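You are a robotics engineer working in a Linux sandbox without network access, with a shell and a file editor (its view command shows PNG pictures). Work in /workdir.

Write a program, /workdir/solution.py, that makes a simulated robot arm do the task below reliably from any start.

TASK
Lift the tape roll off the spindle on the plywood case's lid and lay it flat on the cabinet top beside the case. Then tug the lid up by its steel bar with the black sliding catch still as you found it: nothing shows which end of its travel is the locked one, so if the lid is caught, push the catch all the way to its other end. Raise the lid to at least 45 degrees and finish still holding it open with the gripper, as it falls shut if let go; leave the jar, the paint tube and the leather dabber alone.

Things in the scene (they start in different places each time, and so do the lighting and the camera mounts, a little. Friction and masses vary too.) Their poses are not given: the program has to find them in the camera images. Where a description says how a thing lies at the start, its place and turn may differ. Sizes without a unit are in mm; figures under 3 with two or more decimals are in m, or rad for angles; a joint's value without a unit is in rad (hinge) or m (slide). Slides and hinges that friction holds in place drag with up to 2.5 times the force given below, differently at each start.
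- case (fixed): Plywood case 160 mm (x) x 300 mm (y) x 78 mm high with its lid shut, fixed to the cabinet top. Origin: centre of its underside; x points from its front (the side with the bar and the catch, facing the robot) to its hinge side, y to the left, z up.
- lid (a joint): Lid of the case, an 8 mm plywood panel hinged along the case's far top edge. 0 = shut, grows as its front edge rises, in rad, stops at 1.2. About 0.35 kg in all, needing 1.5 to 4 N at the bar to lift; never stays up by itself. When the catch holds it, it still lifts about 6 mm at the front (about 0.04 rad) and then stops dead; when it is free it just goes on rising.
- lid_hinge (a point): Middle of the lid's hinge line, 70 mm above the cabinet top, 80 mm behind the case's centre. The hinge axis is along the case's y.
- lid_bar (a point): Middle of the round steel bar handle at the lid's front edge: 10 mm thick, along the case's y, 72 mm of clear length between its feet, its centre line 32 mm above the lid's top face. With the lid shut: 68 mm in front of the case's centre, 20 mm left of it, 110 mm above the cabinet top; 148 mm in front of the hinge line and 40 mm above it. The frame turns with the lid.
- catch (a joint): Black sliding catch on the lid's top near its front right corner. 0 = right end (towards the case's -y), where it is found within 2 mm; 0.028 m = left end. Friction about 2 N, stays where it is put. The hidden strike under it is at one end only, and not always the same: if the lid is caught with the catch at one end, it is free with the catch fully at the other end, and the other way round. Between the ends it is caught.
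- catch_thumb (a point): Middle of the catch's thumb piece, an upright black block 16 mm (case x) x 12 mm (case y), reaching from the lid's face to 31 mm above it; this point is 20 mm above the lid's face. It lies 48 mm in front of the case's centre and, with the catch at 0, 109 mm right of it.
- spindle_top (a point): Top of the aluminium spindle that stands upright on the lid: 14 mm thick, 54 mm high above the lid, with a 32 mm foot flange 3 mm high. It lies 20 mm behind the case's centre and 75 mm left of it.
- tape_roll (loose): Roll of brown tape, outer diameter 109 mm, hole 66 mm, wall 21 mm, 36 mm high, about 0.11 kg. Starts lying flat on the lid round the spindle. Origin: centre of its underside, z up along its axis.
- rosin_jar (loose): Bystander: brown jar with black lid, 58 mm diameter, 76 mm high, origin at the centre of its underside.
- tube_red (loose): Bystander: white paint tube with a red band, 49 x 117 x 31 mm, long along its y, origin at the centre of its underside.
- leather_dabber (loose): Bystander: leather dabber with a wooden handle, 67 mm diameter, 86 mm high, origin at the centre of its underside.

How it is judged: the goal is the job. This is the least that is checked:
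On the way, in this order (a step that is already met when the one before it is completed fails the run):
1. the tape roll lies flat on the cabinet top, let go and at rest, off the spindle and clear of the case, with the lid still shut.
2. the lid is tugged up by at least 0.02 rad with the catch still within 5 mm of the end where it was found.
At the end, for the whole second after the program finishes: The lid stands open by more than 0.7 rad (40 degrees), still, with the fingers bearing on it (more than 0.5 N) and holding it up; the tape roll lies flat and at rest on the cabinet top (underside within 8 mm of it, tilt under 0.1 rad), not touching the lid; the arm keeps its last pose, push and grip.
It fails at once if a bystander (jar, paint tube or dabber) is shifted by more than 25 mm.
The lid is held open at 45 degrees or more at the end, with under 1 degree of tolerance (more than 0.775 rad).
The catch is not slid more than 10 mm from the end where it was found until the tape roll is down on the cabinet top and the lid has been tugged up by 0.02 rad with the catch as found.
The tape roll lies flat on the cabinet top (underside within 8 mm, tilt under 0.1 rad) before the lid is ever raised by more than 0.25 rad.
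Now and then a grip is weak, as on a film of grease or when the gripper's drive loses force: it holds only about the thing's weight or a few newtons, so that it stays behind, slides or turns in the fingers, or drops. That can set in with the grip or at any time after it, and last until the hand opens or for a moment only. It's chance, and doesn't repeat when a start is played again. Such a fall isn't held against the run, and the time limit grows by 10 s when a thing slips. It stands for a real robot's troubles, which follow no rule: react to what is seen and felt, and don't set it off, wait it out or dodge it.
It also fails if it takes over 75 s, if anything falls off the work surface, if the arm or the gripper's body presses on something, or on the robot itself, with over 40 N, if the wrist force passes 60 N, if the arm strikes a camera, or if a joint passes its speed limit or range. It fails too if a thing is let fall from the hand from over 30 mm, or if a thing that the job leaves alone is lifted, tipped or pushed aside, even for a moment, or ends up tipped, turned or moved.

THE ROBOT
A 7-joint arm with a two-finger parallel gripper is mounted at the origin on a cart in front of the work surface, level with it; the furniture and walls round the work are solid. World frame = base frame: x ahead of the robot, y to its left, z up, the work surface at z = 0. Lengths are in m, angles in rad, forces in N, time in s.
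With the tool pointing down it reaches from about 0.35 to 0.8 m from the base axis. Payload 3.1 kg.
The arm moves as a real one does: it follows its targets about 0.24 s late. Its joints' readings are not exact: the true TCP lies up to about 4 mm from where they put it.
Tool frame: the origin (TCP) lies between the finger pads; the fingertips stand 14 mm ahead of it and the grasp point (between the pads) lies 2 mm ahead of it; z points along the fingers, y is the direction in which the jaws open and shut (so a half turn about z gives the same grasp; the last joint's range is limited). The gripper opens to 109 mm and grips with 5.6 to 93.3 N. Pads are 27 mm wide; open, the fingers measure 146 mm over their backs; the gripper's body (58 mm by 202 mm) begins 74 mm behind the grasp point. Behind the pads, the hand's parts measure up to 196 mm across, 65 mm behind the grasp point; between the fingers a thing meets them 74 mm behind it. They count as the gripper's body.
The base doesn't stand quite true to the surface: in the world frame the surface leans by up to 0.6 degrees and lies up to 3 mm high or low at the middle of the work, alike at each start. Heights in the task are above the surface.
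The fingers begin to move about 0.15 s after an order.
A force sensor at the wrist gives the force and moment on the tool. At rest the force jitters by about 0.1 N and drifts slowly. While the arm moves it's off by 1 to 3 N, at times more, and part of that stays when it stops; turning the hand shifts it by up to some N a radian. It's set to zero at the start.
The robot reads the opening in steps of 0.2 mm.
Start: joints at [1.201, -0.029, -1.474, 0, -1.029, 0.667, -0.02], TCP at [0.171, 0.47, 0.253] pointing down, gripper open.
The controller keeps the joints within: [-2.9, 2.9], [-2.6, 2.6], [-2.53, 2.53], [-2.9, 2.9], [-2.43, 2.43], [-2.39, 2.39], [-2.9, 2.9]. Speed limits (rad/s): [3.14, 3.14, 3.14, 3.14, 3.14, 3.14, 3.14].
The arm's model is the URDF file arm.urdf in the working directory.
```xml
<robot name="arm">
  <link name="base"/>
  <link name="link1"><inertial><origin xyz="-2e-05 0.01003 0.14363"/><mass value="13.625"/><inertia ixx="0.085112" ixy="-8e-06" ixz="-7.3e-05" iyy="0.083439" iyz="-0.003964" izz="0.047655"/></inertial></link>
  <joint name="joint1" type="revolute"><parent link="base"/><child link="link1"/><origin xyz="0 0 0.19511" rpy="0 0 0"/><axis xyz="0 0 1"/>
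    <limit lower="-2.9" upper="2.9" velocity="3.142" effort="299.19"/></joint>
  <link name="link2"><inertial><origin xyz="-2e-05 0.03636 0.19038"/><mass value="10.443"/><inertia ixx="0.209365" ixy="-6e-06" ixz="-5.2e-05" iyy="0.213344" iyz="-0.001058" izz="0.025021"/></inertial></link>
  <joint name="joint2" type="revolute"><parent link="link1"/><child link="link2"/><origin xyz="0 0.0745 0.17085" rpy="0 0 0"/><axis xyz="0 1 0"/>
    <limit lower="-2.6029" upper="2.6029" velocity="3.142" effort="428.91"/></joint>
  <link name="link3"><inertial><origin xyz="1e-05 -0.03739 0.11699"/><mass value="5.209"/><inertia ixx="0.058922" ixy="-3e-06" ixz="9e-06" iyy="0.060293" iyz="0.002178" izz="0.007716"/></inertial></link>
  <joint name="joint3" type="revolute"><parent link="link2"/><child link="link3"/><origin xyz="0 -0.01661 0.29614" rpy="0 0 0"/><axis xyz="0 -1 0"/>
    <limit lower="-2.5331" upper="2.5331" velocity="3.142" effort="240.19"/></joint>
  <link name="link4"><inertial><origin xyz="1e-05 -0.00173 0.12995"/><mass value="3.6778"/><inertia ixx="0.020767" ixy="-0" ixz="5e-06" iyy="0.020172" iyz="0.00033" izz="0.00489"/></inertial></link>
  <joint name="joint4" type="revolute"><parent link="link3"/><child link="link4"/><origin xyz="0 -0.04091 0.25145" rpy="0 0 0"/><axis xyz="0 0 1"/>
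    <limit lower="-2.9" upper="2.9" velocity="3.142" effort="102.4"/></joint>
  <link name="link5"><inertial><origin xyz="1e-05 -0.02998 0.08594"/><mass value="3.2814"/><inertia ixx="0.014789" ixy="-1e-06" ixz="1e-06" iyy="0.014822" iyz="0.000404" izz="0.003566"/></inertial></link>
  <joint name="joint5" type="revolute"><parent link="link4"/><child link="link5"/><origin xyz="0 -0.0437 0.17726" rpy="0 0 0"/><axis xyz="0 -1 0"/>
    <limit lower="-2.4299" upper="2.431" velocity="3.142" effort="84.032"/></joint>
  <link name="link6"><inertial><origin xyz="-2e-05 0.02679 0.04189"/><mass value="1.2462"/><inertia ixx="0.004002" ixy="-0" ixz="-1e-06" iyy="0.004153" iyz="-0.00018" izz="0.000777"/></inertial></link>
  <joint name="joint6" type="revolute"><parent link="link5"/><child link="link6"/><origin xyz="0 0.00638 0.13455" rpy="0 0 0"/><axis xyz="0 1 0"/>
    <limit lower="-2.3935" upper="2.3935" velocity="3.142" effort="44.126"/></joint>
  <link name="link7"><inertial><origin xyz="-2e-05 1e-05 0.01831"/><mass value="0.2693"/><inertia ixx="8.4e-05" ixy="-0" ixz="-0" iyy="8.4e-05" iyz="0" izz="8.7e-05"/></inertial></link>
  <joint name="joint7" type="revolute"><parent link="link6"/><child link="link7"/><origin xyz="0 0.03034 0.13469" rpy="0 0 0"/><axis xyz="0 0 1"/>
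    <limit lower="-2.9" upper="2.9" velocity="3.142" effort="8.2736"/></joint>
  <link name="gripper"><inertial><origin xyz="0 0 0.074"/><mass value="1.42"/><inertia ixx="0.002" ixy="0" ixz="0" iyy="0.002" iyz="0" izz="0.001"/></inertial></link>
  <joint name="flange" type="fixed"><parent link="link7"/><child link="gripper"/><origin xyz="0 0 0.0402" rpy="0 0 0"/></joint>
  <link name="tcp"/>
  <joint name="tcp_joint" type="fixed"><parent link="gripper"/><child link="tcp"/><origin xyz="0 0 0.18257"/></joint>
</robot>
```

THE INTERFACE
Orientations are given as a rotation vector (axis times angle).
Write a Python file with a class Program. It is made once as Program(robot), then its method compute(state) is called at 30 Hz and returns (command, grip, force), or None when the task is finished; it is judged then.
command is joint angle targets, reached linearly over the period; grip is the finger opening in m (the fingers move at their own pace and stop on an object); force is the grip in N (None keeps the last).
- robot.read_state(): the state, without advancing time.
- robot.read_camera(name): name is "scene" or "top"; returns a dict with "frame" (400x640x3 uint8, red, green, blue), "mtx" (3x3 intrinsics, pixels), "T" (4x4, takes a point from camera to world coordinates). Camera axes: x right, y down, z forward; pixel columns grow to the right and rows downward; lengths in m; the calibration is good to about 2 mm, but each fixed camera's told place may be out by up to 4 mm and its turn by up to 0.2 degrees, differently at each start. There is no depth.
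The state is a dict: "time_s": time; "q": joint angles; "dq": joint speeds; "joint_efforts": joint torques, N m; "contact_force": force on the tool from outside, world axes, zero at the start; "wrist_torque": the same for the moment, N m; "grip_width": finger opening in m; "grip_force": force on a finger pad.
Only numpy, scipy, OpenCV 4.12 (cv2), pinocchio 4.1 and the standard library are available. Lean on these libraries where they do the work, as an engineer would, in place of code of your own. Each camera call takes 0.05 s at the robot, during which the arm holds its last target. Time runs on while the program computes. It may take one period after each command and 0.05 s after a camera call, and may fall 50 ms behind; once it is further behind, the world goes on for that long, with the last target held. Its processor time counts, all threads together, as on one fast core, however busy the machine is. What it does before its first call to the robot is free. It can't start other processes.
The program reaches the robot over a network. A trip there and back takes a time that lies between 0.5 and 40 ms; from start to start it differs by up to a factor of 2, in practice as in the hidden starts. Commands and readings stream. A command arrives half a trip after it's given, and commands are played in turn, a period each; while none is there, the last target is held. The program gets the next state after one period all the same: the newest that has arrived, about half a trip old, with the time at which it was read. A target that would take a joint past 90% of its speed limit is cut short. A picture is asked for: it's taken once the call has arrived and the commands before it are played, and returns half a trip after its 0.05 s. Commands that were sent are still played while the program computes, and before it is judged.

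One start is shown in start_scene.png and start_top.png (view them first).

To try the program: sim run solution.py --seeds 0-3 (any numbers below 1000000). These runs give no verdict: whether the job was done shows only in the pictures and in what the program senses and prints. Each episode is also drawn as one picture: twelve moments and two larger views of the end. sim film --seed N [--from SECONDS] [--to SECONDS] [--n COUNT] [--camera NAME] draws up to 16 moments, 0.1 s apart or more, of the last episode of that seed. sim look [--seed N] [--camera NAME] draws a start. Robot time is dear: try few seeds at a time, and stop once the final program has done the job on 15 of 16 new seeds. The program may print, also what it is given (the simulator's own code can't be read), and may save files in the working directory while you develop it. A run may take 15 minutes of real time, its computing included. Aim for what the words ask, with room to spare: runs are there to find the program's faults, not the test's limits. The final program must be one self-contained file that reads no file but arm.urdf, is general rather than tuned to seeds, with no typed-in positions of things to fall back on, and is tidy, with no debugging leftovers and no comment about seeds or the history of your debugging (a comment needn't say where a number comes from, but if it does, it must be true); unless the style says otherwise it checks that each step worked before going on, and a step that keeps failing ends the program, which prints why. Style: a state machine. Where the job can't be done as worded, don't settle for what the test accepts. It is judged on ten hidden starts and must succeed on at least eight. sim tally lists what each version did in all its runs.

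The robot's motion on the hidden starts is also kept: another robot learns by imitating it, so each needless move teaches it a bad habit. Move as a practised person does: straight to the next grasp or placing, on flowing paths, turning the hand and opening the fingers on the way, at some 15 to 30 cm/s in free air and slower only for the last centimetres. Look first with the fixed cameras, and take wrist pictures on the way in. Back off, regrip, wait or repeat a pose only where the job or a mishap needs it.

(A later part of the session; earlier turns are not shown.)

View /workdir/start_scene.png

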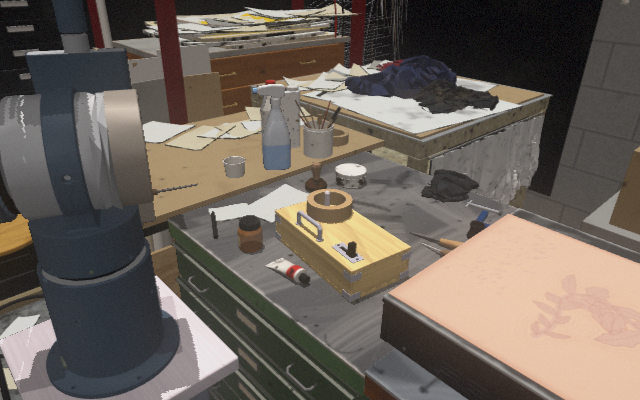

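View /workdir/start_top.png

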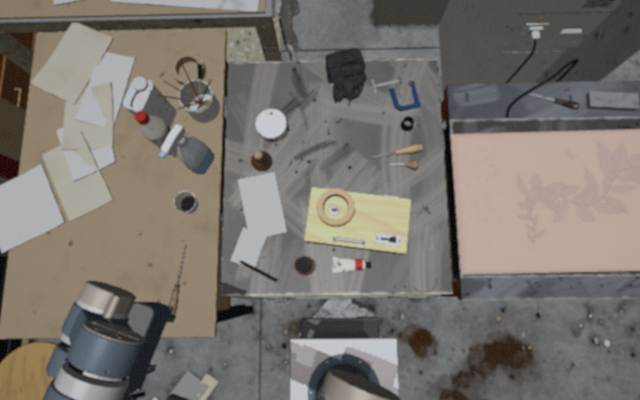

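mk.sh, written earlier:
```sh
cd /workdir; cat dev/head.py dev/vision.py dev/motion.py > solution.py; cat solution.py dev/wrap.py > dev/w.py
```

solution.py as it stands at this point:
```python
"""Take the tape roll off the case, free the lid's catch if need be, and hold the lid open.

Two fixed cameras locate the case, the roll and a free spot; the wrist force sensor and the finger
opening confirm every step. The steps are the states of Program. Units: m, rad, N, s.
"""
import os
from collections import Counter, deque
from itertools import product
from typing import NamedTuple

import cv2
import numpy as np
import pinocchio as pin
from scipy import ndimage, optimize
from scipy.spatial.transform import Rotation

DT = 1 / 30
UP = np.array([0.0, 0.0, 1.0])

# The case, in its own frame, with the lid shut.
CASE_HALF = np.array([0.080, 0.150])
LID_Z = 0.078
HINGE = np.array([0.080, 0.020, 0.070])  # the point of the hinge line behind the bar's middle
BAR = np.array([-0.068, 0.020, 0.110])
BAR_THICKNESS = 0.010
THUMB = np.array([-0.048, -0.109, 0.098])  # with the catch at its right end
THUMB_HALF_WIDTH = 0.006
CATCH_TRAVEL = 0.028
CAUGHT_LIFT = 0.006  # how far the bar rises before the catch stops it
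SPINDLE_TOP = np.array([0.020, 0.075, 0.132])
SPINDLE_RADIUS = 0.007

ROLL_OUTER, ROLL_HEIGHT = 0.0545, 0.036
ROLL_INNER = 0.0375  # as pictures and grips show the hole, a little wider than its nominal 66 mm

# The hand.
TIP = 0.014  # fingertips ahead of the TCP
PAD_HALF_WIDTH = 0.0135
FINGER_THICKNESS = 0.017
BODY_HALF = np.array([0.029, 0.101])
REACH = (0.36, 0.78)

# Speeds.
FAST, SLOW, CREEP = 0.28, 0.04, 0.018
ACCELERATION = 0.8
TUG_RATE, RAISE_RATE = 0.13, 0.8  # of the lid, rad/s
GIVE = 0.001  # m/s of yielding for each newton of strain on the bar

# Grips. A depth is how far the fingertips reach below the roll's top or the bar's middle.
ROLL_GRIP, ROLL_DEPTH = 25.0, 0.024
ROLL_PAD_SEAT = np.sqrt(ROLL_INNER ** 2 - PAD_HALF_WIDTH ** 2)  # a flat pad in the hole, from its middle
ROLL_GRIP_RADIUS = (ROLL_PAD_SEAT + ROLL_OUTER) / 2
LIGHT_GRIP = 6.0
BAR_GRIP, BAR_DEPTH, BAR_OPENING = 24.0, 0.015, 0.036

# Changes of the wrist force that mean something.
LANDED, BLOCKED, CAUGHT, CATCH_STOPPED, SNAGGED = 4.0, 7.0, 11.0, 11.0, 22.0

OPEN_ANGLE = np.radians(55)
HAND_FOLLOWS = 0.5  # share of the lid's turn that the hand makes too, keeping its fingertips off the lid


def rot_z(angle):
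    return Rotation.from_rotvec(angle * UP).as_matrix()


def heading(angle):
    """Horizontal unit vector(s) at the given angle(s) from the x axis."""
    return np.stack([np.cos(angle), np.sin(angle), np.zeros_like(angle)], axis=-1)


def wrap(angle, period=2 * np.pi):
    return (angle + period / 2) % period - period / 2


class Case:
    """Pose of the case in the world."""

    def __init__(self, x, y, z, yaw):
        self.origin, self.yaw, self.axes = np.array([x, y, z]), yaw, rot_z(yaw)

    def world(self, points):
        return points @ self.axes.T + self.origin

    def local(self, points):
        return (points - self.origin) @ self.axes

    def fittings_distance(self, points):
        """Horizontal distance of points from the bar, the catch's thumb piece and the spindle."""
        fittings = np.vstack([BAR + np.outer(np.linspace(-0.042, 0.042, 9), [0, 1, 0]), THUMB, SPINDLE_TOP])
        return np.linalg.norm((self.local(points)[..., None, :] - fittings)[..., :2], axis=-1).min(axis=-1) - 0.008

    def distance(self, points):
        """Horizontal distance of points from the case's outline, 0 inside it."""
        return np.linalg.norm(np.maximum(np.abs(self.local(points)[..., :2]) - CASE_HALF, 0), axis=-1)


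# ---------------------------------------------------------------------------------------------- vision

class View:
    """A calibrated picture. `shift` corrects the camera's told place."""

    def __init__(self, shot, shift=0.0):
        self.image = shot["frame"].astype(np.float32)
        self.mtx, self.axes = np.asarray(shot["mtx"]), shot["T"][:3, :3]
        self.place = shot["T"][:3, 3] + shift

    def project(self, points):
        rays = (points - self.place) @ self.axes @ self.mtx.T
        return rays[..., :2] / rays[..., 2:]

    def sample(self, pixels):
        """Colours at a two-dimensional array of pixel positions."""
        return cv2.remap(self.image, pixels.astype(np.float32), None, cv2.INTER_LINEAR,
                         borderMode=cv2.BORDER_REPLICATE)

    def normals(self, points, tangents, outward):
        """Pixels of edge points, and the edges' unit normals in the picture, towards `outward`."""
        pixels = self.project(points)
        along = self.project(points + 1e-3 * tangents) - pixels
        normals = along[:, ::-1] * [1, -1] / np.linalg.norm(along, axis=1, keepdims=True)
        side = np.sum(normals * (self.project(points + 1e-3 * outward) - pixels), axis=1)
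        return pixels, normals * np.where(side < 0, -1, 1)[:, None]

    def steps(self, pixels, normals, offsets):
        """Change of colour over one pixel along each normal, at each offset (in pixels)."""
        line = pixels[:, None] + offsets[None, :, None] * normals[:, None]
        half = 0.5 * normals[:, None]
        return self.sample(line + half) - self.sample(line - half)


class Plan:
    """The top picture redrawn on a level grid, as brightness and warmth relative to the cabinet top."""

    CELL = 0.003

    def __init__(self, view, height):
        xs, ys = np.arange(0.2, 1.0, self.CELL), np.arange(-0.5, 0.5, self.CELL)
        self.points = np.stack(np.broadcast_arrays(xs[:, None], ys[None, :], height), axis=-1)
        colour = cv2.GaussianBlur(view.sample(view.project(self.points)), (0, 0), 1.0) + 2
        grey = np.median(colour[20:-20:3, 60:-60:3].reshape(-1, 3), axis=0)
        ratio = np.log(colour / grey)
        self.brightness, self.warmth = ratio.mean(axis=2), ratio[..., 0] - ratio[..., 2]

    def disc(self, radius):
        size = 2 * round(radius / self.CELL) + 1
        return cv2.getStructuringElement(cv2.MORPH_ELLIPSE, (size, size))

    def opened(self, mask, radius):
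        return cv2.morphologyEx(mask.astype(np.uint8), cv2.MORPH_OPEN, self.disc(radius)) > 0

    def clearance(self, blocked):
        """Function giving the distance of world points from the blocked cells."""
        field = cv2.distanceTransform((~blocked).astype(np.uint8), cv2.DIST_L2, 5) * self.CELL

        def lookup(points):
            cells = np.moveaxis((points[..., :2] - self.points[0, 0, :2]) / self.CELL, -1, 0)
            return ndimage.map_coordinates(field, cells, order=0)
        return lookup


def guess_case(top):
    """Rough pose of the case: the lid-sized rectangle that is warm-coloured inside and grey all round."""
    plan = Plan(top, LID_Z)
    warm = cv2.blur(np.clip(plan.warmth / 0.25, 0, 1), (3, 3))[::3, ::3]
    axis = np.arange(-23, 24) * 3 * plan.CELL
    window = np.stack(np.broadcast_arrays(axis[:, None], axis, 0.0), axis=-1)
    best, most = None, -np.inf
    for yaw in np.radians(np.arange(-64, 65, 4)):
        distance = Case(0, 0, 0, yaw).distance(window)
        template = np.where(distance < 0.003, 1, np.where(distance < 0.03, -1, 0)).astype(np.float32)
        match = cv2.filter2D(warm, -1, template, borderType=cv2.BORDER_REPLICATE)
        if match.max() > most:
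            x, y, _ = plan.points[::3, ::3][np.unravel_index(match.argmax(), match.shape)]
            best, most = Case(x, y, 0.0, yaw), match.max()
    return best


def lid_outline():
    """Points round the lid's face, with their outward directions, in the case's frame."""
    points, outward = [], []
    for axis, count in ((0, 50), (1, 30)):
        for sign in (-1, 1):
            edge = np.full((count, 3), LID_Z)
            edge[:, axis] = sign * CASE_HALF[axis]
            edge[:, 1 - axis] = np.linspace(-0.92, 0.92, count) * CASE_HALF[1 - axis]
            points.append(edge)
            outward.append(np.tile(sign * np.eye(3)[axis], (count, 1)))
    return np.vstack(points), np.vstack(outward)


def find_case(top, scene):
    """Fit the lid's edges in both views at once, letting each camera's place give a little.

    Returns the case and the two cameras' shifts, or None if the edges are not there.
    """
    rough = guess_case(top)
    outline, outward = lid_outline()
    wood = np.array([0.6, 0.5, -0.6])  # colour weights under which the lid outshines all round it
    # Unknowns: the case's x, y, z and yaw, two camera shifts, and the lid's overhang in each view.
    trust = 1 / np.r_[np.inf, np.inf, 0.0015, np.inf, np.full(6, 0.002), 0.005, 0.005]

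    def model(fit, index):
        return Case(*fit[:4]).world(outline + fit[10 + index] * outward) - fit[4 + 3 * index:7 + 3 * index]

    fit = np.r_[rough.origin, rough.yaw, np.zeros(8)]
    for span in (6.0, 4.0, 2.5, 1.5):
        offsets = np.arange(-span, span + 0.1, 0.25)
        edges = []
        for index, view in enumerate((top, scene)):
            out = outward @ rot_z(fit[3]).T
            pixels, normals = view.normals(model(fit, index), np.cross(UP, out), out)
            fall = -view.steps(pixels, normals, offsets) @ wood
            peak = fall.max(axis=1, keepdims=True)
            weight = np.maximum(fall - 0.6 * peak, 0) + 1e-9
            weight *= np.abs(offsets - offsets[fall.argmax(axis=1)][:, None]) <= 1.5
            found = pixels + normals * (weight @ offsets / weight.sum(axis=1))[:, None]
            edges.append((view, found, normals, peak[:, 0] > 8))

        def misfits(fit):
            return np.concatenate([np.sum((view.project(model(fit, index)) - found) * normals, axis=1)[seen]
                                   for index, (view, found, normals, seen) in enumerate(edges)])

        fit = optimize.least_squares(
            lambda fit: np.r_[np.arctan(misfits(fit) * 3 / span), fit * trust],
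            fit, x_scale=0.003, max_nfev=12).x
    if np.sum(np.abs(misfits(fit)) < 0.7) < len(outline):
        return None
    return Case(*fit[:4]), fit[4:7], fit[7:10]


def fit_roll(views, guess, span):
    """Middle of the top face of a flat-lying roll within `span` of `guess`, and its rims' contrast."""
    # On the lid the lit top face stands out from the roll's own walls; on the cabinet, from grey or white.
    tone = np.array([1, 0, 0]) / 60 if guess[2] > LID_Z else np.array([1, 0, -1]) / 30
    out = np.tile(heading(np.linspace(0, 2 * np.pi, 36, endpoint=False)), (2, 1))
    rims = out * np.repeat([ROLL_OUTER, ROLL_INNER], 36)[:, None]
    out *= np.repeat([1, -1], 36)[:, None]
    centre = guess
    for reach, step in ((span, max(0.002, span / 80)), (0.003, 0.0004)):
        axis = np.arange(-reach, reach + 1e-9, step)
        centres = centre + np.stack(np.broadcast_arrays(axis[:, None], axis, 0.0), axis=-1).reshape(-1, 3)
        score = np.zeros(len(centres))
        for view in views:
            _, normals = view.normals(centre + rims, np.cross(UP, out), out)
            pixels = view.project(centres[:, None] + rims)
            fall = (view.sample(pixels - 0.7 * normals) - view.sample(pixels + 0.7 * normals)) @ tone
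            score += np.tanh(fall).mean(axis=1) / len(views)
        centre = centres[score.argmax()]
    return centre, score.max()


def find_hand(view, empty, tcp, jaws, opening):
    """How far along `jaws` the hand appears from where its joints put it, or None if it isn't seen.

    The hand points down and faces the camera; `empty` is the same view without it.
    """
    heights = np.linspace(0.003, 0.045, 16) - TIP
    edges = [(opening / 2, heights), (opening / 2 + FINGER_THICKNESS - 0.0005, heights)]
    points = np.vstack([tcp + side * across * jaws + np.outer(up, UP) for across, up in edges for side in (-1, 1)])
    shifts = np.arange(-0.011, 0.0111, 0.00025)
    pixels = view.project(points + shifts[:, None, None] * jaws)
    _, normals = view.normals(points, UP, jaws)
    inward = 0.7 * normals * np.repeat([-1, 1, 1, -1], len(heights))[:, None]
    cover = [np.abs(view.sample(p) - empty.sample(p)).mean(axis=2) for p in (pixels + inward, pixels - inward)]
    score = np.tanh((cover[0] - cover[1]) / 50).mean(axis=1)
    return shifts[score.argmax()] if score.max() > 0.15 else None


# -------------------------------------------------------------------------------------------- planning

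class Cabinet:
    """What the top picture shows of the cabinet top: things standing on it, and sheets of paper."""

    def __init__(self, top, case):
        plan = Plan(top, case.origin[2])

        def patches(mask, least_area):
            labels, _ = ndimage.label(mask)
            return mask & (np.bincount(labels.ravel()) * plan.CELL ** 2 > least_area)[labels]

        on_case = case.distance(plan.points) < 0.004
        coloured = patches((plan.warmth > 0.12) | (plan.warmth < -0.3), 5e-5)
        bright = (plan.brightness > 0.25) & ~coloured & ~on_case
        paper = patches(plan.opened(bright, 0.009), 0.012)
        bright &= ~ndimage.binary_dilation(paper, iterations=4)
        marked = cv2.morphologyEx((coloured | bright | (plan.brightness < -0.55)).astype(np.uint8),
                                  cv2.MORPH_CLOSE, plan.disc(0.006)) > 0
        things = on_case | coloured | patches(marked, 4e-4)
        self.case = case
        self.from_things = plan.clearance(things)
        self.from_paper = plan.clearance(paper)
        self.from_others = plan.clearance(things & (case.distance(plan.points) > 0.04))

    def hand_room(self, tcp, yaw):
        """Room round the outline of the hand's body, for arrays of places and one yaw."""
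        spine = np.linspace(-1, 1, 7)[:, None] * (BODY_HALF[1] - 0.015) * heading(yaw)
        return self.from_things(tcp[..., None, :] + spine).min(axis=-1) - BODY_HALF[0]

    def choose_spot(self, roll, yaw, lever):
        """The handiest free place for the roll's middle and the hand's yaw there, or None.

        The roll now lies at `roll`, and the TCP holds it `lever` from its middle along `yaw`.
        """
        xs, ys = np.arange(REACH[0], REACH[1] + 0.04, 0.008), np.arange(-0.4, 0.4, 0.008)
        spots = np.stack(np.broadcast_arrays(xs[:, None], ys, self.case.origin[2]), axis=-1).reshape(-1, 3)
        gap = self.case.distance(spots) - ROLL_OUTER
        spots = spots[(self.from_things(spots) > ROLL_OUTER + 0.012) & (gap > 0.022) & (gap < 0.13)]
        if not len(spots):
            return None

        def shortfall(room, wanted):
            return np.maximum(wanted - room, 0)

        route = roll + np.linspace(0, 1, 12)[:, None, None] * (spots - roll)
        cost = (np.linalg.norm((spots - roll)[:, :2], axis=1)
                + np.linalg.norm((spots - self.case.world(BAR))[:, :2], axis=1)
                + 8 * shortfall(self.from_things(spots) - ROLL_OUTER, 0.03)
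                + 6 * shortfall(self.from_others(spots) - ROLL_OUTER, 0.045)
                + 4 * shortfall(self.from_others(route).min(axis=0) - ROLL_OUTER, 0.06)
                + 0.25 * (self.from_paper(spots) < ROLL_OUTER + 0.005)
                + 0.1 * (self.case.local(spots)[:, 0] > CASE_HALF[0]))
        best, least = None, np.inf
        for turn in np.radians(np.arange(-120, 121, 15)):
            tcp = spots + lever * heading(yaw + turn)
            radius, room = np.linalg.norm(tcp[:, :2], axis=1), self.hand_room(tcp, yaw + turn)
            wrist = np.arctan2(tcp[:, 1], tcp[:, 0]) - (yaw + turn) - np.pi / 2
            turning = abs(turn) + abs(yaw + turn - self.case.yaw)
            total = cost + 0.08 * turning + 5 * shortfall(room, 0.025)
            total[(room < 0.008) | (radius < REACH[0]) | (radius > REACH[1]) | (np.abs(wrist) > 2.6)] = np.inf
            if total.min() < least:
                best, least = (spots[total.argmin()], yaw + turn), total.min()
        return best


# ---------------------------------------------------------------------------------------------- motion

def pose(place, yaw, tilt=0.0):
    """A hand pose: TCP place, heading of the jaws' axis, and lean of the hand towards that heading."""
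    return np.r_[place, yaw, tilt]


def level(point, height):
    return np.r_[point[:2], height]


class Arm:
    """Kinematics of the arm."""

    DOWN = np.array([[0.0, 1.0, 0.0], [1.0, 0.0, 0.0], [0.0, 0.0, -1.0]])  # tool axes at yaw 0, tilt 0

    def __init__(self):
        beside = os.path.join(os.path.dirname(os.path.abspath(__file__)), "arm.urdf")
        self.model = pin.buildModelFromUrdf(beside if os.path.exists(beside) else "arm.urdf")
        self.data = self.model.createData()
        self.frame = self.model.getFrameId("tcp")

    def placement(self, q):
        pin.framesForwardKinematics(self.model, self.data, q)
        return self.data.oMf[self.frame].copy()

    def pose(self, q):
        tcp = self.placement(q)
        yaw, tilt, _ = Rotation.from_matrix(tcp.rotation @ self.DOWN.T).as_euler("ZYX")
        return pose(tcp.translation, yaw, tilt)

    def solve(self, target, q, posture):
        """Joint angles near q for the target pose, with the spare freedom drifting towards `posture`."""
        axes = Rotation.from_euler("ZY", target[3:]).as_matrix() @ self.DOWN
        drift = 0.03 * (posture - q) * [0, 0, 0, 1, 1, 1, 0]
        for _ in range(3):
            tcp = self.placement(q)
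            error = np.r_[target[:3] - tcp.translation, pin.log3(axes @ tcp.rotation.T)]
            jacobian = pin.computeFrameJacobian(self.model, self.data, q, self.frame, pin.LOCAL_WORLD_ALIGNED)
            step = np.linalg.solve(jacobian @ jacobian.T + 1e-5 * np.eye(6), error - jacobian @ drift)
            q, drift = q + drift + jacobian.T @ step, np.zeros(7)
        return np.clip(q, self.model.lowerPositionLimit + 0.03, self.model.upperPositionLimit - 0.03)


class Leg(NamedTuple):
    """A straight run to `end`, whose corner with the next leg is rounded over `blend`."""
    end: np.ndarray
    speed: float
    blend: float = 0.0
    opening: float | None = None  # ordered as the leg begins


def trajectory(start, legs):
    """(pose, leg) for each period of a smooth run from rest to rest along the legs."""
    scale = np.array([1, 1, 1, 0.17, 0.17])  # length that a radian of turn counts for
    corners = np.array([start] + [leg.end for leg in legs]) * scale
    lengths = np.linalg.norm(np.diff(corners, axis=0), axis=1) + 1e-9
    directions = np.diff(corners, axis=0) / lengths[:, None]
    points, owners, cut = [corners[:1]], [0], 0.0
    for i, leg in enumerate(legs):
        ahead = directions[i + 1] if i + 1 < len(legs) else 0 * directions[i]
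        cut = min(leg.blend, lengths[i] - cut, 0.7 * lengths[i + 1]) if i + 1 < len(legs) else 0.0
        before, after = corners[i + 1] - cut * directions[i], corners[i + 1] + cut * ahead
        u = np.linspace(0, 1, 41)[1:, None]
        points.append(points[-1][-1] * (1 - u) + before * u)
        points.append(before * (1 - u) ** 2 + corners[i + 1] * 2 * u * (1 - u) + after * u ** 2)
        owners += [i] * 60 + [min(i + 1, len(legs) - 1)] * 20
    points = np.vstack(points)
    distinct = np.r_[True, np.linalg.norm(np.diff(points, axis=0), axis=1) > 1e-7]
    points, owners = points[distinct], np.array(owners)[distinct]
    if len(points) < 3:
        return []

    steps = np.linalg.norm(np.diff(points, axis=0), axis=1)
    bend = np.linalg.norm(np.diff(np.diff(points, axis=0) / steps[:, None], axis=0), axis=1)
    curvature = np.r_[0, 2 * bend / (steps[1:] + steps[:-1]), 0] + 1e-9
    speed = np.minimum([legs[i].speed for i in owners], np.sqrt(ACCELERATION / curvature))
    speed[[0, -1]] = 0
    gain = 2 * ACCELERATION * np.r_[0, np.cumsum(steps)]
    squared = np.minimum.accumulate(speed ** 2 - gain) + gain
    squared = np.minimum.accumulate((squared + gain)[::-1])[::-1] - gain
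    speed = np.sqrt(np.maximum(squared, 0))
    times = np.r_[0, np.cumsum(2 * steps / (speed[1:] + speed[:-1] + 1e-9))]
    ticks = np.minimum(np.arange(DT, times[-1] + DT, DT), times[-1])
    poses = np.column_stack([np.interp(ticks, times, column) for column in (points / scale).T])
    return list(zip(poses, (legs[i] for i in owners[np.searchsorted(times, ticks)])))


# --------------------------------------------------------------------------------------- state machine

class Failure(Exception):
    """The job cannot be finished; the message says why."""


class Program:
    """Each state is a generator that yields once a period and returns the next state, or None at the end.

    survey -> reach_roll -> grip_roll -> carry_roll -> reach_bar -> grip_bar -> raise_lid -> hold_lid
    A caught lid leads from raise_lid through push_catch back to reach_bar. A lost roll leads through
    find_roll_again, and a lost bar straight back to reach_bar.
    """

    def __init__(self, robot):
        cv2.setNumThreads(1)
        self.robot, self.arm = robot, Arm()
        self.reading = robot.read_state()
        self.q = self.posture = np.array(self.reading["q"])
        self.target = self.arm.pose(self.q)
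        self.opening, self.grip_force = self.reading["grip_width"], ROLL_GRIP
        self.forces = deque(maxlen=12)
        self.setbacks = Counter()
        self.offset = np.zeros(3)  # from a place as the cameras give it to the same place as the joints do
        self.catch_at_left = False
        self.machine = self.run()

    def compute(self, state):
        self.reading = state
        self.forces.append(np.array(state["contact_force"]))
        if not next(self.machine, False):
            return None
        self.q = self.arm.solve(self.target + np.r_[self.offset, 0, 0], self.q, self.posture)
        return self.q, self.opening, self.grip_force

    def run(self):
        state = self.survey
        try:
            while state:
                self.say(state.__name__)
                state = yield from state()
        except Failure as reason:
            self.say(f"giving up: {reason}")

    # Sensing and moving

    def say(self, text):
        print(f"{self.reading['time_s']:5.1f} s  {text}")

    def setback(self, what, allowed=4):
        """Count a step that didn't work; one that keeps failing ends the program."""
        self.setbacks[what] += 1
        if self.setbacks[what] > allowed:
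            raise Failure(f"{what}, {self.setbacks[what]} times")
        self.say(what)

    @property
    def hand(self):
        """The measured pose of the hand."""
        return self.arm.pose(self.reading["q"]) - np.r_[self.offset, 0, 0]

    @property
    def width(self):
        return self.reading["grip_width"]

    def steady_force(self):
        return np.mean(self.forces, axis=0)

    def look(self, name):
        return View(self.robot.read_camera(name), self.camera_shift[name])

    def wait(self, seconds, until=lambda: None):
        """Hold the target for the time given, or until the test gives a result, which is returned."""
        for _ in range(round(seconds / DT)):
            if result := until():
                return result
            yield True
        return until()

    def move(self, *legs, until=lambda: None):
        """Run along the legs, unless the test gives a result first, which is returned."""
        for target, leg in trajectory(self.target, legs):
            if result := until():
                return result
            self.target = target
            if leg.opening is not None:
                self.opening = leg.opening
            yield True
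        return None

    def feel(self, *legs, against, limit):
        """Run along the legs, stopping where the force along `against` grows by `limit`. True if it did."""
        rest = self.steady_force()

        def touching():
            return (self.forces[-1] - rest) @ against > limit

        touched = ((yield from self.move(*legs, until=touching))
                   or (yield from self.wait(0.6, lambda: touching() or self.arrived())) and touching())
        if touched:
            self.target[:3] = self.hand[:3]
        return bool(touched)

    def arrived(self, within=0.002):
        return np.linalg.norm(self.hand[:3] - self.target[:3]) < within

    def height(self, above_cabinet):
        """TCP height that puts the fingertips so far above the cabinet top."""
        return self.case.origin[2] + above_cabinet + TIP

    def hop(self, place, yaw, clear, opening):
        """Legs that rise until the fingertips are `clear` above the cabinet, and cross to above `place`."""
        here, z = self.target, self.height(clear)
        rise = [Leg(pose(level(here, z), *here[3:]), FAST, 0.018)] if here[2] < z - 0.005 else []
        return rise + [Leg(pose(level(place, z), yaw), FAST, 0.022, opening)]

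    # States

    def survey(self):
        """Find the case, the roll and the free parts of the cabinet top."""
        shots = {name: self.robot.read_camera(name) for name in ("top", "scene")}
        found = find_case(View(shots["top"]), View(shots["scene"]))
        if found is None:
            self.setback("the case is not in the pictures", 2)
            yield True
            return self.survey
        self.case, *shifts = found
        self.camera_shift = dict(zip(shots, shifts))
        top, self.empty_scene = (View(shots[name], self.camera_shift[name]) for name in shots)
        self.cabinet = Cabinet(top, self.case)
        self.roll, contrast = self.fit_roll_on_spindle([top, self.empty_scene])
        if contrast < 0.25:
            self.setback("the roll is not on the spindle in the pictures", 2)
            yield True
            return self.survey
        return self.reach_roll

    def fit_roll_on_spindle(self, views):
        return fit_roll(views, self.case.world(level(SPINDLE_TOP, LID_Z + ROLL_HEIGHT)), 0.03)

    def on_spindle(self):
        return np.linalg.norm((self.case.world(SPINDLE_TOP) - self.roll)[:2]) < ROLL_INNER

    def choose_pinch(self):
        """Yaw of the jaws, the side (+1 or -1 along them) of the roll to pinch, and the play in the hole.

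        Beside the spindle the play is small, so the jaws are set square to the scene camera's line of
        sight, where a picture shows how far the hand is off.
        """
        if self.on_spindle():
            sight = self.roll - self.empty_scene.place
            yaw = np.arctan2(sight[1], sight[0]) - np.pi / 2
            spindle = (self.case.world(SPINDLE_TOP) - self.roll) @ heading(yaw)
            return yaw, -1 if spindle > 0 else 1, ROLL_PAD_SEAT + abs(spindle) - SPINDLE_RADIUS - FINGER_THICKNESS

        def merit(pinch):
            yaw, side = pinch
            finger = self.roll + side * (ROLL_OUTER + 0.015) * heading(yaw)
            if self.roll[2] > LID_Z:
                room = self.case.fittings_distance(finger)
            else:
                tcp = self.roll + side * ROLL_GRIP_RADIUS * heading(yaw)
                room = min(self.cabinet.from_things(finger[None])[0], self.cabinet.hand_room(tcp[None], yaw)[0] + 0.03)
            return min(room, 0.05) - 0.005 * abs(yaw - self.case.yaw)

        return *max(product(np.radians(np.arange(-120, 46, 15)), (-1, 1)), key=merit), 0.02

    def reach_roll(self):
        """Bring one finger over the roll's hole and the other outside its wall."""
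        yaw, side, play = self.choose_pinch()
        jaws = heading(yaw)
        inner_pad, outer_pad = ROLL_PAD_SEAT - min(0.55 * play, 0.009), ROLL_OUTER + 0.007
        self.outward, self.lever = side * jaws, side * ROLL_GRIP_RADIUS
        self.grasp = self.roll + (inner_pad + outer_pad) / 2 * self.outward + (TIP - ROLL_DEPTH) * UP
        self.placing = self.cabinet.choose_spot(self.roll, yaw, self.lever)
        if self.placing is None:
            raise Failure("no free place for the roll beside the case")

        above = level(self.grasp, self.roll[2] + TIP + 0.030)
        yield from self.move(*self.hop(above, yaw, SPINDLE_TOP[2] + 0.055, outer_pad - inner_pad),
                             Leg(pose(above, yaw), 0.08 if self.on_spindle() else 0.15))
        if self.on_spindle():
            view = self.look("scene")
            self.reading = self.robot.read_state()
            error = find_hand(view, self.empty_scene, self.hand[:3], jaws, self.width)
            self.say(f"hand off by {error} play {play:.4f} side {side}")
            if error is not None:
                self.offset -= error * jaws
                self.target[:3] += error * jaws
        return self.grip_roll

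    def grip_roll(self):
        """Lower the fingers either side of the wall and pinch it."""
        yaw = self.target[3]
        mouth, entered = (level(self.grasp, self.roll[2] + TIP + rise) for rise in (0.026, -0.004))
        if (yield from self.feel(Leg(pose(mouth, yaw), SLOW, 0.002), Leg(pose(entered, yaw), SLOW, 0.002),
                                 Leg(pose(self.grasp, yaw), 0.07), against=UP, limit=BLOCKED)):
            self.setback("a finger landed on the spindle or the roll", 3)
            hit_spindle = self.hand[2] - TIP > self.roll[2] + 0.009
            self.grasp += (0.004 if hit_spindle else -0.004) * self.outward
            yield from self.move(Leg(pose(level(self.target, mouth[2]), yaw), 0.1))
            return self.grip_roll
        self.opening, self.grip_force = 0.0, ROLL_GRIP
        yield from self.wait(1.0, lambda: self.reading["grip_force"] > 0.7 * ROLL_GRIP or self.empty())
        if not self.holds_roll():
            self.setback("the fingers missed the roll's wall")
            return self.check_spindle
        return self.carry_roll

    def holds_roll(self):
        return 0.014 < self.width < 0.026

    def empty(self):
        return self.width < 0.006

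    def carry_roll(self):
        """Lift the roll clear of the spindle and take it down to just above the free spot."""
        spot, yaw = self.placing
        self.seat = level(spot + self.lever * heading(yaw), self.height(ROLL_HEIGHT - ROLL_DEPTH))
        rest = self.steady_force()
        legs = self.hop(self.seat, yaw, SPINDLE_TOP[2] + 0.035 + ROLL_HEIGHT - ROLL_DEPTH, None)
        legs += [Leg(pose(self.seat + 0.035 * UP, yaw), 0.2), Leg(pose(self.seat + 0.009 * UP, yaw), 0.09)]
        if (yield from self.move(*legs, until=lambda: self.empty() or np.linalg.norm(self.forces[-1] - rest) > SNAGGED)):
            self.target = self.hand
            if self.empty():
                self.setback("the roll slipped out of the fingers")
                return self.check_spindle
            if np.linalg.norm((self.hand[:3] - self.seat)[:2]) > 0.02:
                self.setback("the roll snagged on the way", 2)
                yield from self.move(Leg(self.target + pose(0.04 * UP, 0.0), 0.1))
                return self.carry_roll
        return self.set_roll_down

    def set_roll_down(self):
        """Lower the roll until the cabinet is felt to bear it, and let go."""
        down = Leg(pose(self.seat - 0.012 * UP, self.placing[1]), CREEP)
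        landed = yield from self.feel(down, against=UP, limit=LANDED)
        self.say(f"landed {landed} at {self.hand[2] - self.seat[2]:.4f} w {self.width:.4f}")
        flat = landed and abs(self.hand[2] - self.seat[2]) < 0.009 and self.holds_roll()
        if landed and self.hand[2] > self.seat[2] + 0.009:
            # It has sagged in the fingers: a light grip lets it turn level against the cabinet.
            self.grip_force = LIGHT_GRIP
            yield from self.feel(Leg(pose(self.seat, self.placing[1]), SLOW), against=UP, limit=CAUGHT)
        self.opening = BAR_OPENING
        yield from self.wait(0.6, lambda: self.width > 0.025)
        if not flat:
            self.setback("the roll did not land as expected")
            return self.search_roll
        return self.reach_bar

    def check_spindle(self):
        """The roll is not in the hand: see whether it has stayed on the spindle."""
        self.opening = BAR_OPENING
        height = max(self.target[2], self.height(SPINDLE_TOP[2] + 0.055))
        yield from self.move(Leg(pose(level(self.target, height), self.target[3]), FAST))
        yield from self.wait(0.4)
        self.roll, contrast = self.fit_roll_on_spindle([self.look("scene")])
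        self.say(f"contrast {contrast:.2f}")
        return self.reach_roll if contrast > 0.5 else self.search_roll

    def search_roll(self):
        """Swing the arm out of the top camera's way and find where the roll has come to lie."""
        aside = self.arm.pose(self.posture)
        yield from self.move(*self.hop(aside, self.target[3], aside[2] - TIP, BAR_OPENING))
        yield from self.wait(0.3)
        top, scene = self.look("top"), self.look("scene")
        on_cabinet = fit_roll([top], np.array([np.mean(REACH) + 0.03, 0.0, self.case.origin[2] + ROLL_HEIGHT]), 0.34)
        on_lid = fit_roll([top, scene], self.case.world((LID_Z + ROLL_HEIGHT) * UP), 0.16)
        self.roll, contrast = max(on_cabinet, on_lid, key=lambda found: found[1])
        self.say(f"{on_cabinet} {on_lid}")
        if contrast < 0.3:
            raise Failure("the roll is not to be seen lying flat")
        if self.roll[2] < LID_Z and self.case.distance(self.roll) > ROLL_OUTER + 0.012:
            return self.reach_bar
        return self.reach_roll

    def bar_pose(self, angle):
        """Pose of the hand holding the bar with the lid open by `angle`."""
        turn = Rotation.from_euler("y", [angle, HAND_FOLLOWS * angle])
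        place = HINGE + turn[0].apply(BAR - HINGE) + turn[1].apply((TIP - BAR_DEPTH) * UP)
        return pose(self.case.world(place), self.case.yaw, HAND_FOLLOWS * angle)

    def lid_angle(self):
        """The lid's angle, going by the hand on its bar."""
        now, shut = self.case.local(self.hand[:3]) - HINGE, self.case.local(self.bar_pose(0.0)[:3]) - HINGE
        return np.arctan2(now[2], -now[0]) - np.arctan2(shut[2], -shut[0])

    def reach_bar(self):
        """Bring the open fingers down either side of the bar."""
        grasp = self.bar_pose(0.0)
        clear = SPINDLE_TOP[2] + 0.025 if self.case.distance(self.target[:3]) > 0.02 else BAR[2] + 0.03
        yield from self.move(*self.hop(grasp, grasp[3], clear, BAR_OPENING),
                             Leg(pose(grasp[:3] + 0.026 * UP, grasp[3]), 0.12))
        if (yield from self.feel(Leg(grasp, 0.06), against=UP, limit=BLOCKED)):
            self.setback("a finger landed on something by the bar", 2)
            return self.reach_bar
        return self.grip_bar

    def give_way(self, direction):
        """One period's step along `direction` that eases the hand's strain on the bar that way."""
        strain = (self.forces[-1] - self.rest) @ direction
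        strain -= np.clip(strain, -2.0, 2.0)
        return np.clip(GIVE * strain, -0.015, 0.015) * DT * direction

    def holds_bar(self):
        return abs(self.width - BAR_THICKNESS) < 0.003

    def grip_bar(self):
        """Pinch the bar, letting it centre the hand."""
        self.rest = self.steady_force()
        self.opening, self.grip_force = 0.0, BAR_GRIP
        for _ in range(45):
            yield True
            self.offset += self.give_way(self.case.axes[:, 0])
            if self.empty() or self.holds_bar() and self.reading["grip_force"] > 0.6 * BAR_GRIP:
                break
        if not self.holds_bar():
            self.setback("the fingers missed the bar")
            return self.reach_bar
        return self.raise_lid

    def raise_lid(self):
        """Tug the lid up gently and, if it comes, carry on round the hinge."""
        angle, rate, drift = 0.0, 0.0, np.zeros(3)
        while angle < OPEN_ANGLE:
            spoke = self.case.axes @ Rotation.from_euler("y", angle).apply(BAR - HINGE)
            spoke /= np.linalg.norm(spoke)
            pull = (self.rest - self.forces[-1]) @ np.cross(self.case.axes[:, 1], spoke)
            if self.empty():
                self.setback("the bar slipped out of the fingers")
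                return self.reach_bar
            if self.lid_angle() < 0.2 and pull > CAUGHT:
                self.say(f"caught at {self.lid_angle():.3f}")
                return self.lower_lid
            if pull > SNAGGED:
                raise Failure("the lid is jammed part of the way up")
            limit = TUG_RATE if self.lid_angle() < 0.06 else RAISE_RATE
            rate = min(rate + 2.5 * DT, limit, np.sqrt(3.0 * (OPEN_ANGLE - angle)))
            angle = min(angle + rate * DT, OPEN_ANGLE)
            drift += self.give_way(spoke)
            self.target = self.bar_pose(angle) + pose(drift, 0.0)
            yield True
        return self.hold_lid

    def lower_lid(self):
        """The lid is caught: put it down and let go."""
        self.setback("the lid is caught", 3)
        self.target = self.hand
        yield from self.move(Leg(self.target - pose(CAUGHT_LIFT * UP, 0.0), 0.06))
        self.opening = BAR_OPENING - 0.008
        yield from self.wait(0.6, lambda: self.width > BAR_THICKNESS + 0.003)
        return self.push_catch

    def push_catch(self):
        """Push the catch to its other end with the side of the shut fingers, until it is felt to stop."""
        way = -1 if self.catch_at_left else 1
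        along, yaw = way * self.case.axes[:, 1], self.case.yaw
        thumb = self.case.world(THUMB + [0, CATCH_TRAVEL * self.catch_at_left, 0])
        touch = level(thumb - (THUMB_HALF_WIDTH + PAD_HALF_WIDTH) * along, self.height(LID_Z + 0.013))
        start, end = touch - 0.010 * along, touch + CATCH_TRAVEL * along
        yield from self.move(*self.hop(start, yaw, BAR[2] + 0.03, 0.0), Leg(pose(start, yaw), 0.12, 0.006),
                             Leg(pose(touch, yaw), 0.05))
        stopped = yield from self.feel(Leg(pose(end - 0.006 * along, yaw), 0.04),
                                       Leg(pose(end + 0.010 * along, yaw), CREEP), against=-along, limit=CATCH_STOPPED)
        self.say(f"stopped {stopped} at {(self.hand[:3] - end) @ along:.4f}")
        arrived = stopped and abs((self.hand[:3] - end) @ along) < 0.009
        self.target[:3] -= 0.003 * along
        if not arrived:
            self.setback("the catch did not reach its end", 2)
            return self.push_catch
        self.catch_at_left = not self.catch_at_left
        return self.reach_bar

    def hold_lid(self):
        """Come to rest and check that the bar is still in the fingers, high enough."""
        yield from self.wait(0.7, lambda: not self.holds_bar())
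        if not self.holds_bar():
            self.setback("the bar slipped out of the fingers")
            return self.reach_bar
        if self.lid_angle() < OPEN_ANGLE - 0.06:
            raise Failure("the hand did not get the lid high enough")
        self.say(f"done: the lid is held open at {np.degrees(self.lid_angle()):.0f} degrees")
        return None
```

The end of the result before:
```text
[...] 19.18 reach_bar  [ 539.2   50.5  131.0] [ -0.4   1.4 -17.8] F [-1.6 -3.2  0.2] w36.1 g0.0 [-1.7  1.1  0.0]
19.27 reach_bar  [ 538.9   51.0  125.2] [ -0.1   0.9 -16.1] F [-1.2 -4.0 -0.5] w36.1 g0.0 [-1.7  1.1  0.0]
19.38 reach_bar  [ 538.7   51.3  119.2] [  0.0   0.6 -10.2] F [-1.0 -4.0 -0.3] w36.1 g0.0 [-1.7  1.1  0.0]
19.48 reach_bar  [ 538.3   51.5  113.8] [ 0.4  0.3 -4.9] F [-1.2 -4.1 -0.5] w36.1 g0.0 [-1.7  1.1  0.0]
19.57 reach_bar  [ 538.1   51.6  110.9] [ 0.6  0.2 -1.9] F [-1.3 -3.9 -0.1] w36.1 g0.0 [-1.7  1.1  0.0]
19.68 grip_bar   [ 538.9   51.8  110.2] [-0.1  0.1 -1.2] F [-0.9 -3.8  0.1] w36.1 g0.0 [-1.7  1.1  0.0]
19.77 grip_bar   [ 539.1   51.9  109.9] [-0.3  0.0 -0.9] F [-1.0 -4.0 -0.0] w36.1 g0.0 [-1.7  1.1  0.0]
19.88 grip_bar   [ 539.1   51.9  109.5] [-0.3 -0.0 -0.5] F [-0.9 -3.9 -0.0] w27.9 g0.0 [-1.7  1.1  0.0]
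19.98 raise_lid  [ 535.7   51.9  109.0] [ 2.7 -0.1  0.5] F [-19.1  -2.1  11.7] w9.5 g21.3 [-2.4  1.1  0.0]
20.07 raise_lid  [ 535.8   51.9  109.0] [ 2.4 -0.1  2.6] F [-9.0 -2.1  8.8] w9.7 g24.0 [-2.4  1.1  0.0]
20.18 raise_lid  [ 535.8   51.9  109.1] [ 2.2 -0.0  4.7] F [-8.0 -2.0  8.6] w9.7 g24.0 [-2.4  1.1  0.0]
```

```bash
cd /workdir; python - <<'E'
m=open("dev/motion.py").read()
m=m.replace('''            self.target = self.hand
            if self.empty():
                self.setback("the roll slipped out of the fingers")
                return self.check_spindle
''','''            if self.empty():
                self.setback("the roll slipped out of the fingers")
                return self.check_spindle
            self.target = self.hand
''')
m=m.replace('''        self.opening, self.grip_force = 0.0, BAR_GRIP
''','''        self.opening, self.grip_force = 0.0, BAR_GRIP
        across = self.case.axes[:, 0]
''').replace("self.give_way(self.case.axes[:, 0])","self.give_way(across)").replace('''            return self.reach_bar
        return self.raise_lid''','''            return self.reach_bar
        self.offset += (self.hand - self.target)[:3] @ across * across
        return self.raise_lid''').replace("touch - 0.010 * along","touch - 0.012 * along")
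open("dev/motion.py","w").write(m)
E
sh dev/mk.sh
cat > dev/drop.py <<'E'

_B2=Program
class Program(_B2):
    t0=None
    def compute(s,st):
        o=super().compute(st)
        if o is None: return o
        if s.t0 is None and s.last=="carry_roll": s.t0=st["time_s"]
        delay={617:.65,619:.85,494:1.05,559:1.2,571:.75,610:1.3,569:.95}.get(int(s.case.origin[0]*1e3),1.0)
        if s.t0 and 0<st["time_s"]-s.t0-delay<.3: return o[0],.027,o[2]
        return o
    def reach_bar(s):
        s.say("test ends"); return None
        yield
E
cat dev/w.py dev/drop.py > dev/wd.py
cat > dev/ts2.py <<'E'
import sys,pickle,time
exec(open("solution.py").read()); cv2.setNumThreads(1)
for f in sys.argv[1:]:
  L,S,org,yaw,sh=pickle.load(open(f,"rb")); case=Case(*org,yaw)
  print(f,[round(fit_roll([View(c,sh[n])],case.world(level(SPINDLE_TOP,.114)),.03)[1],2) for n,c,_ in S if n=="scene"])
E
OPENBLAS_NUM_THREADS=1 python dev/ts2.py data/log_*.pkl; sim run dev/wd.py --seeds 9-14 | grep -v "peaks\|survey\|grip_roll\|hand off"
```

```text
data/log_490.pkl [np.float64(0.79), np.float64(0.3)]
data/log_498.pkl [np.float64(0.74), np.float64(0.12)]
data/log_563.pkl [np.float64(0.76), np.float64(0.27)]
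data/log_566.pkl [np.float64(0.89), np.float64(0.47), np.float64(0.53), np.float64(0.51)]
data/log_579.pkl [np.float64(0.81), np.float64(0.57), np.float64(0.11)]
data/log_593.pkl [np.float64(0.73), np.float64(0.08)]
data/log_605.pkl [np.float64(0.7), np.float64(0.3)]
data/log_621.pkl [np.float64(0.68), np.float64(0.28)]
seed 9: ran (16.45 s, 0.33 s of it while the program computed)
  printed:
      0.0 s  reach_roll
      6.2 s  carry_roll
      7.6 s  the roll slipped out of the fingers
      7.6 s  check_spindle
      8.3 s  contrast 0.89
      8.3 s  reach_roll
     11.6 s  carry_roll
     14.0 s  set_roll_down
     14.8 s  landed True at 0.0006 w 0.0182
     15.1 s  reach_bar
     15.1 s  test ends
    /workdir/data/log_617.pkl
seed 10: ran (14.08 s, 0.83 s of it while the program computed)
  printed:
      0.0 s  reach_roll
      6.4 s  carry_roll
      8.0 s  the roll slipped out of the fingers
      8.0 s  check_spindle
      8.7 s  contrast 0.10
      8.7 s  search_roll
     12.0 s  (array([0.70525   , 0.1771    , 0.03644943]), np.float64(0.5275527788036426)) (array([0.58691509, 0.05789086, 0.11444943]), np.float64(0.10638095963216469))
     12.0 s  reach_bar
     12.0 s  test ends
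    /workdir/data/log_619.pkl
seed 11: ran (14.43 s, 0.81 s of it while the program computed)
  printed:
      0.0 s  reach_roll
      6.0 s  carry_roll
      7.7 s  the roll slipped out of the fingers
      7.7 s  check_spindle
      8.7 s  contrast 0.14
      8.7 s  search_roll
     12.4 s  (array([0.65545   , 0.01135   , 0.03546508]), np.float64(0.5503248299765364)) (array([0.63407216, 0.01384552, 0.11346508]), np.float64(0.22585405491652663))
     12.4 s  reach_bar
     12.4 s  test ends
    /workdir/data/log_494.pkl
seed 12: ran (14.33 s, 0.82 s of it while the program computed)
  printed:
      0.0 s  reach_roll
      6.1 s  carry_roll
      8.0 s  the roll slipped out of the fingers
      8.0 s  check_spindle
      9.1 s  contrast 0.15
      9.1 s  search_roll
     12.2 s  (array([0.66275   , 0.1694    , 0.03480023]), np.float64(0.5931842542035706)) (array([0.55820885, 0.05229568, 0.11280023]), np.float64(0.12447294704194645))
     12.2 s  reach_bar
     12.2 s  test ends
    /workdir/data/log_559.pkl
seed 13: ran (13.38 s, 1.07 s of it while the program computed)
  printed:
      0.0 s  reach_roll
      6.1 s  carry_roll
      7.5 s  the roll slipped out of the fingers
      7.5 s  check_spindle
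      8.3 s  contrast 0.10
      8.3 s  search_roll
     11.1 s  (array([0.6083    , 0.1451    , 0.03507162]), np.float64(0.539801564310252)) (array([0.50035687, 0.04019821, 0.11307162]), np.float64(0.16989386532942177))
     11.1 s  reach_bar
     11.1 s  test ends
    /workdir/data/log_571.pkl
seed 14: ran (23.38 s, 1.11 s of it while the program computed)
  printed:
      0.0 s  reach_roll
      6.3 s  carry_roll
      8.3 s  the roll slipped out of the fingers
      8.3 s  check_spindle
      9.3 s  contrast 0.11
      9.3 s  search_roll
     12.4 s  (array([0.6172    , 0.13315   , 0.03586408]), np.float64(0.5011076300858807)) (array([ 0.54633353, -0.1851882 ,  0.11386408]), np.float64(0.10458996027103831))
     12.4 s  reach_roll
     18.5 s  carry_roll
     20.7 s  set_roll_down
     21.8 s  landed True at -0.0053 w 0.0182
     22.1 s  reach_bar
     22.1 s  test ends
    /workdir/data/log_610.pkl
seed 9 drawn, picture: /workdir/pics/film_33_9.png
seed 10 drawn, picture: /workdir/pics/film_33_10.png
seed 11 drawn, picture: /workdir/pics/film_33_11.png
seed 12 drawn, picture: /workdir/pics/film_33_12.png
seed 13 drawn, picture: /workdir/pics/film_33_13.png
seed 14 drawn, picture: /workdir/pics/film_33_14.png
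6 run
```

```bash
cd /workdir; python - <<'E'
import cv2,numpy as np
t=[cv2.imread(f"pics/film_33_{i}.png")[675:] for i in range(9,15)]
cv2.imwrite("pics/p.png",np.vstack([np.hstack([a[60:360,150:480],a[130:430,750:1080]][0:2]+[b[60:360,150:480],b[130:430,750:1080]]) for a,b in zip(t[::2],t[1::2])]))
E
```

View /workdir/pics/p.png

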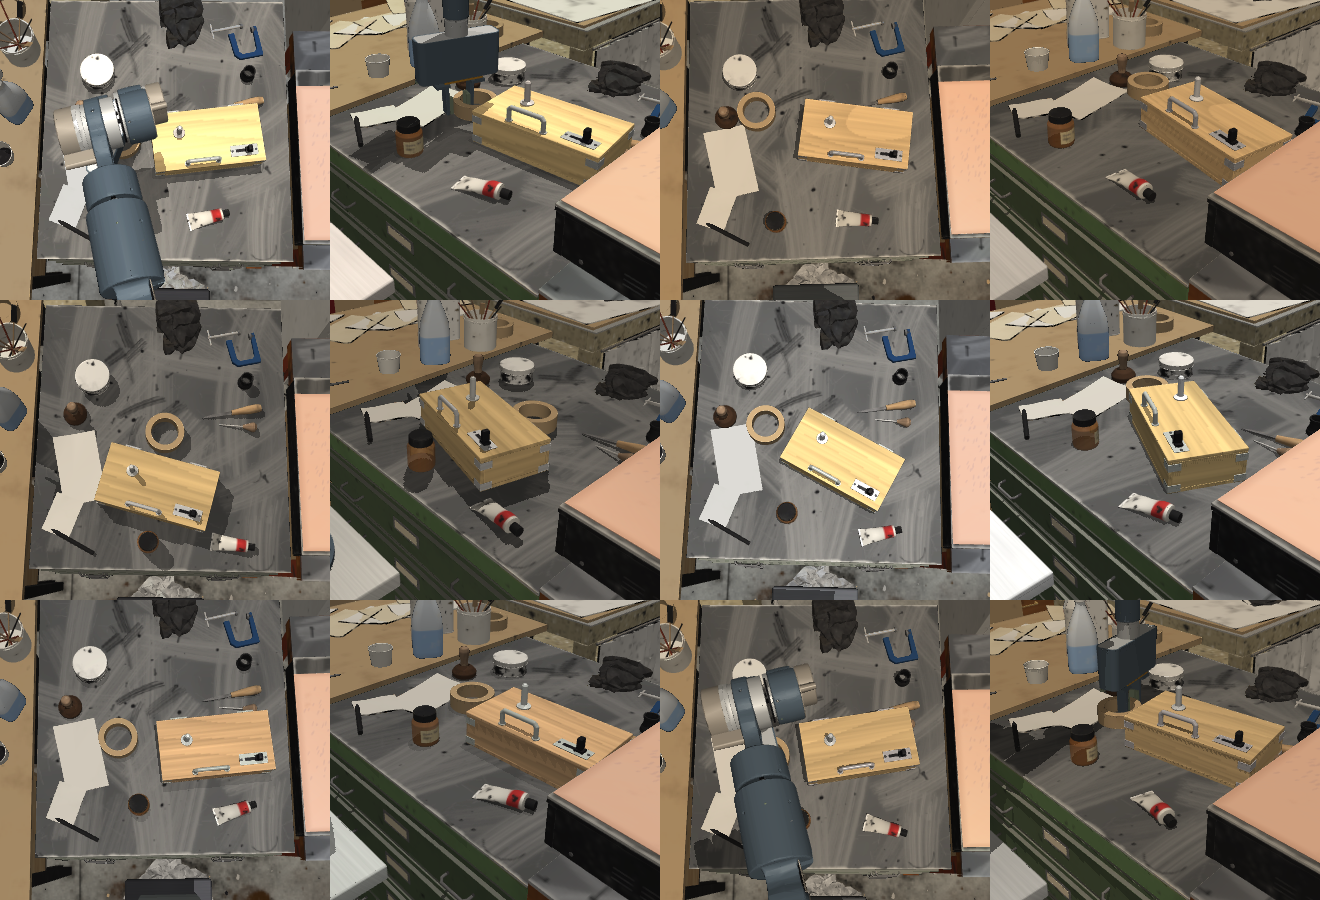

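```bash
cd /workdir; cat > dev/ts3.py <<'E'
import sys,pickle,time
src=open("solution.py").read()
old=src[src.index("            fall = (view.sample(pixels - 0.7"):src.index("        centre = centres[score.argmax()]")]
V={"now":old,
"log":"""            a,b=view.sample(pixels - 0.7 * normals),view.sample(pixels + 0.7 * normals)
            score += np.tanh(np.log((a[...,0]+5)/(b[...,0]+5))/.15).mean(axis=1)/len(views)
""",
"log2":"""            a,b=view.sample(pixels - 0.9 * normals),view.sample(pixels + 0.9 * normals)
            score += np.tanh(np.log((a[...,0]+5)/(b[...,0]+5))/.06).mean(axis=1)/len(views)
"""}
for k,v in V.items():
 exec(src.replace(old,v)); cv2.setNumThreads(1); print(k)
 for f in sys.argv[1:]:
  L,S,org,yaw,sh=pickle.load(open(f,"rb")); case=Case(*org,yaw); g=case.world(level(SPINDLE_TOP,.114))
  r=[fit_roll([View(c,sh[n])],g,.03) for n,c,_ in S if n=="scene"]
  print(f[-7:],"  ".join("%.2f(%.0f)"%(s,1e3*np.linalg.norm(c-r[0][0])) for c,s in r))
E
OPENBLAS_NUM_THREADS=1 python dev/ts3.py data/log_*.pkl
```

```text
now
490.pkl 0.79(0)  0.30(4)
494.pkl 0.66(0)  0.62(0)  0.14(30)  0.14(29)
498.pkl 0.74(0)  0.12(13)
559.pkl 0.78(0)  0.34(0)  0.15(44)  0.14(44)
563.pkl 0.76(0)  0.27(4)
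566.pkl 0.89(0)  0.47(1)  0.53(0)  0.51(1)
571.pkl 0.77(0)  0.12(0)  0.10(32)  0.10(25)
579.pkl 0.81(0)  0.57(1)  0.11(33)
593.pkl 0.73(0)  0.08(14)
605.pkl 0.70(0)  0.30(1)
610.pkl 0.64(0)  0.41(3)  0.11(17)  0.09(18)
617.pkl 0.88(0)  0.61(0)  0.89(7)  0.64(7)
619.pkl 0.67(0)  0.16(2)  0.10(38)  0.10(38)
621.pkl 0.68(0)  0.28(0)
log
490.pkl 0.92(0)  0.49(2)
494.pkl 0.92(0)  0.83(0)  0.26(36)  0.27(36)
498.pkl 0.91(0)  0.19(28)
559.pkl 0.98(0)  0.76(1)  0.22(44)  0.20(30)
563.pkl 0.98(0)  0.33(6)
566.pkl 0.96(0)  0.79(2)  0.80(1)  0.80(1)
571.pkl 0.97(0)  0.27(1)  0.16(25)  0.20(31)
579.pkl 0.99(0)  0.66(4)  0.21(37)
593.pkl 0.97(0)  0.19(15)
605.pkl 0.82(0)  0.52(1)
610.pkl 0.93(0)  0.59(5)  0.22(17)  0.17(17)
617.pkl 0.99(0)  0.83(2)  0.98(7)  0.86(7)
619.pkl 0.91(0)  0.25(2)  0.20(38)  0.22(39)
621.pkl 0.78(0)  0.51(2)
log2
490.pkl 0.94(0)  0.63(1)
494.pkl 0.95(0)  0.86(1)  0.36(37)  0.41(39)
498.pkl 0.92(0)  0.30(30)
559.pkl 1.00(0)  0.90(2)  0.27(43)  0.27(30)
563.pkl 1.00(0)  0.34(10)
566.pkl 0.99(0)  0.89(4)  0.90(3)  0.90(3)
571.pkl 0.99(0)  0.35(2)  0.23(27)  0.27(32)
579.pkl 1.00(0)  0.70(8)  0.26(35)
593.pkl 1.00(0)  0.24(15)
605.pkl 0.82(0)  0.62(2)
610.pkl 0.98(0)  0.68(4)  0.27(17)  0.23(16)
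617.pkl 1.00(0)  0.95(3)  1.00(6)  0.96(6)
619.pkl 0.97(0)  0.33(24)  0.28(39)  0.34(41)
621.pkl 0.77(0)  0.60(8)
```

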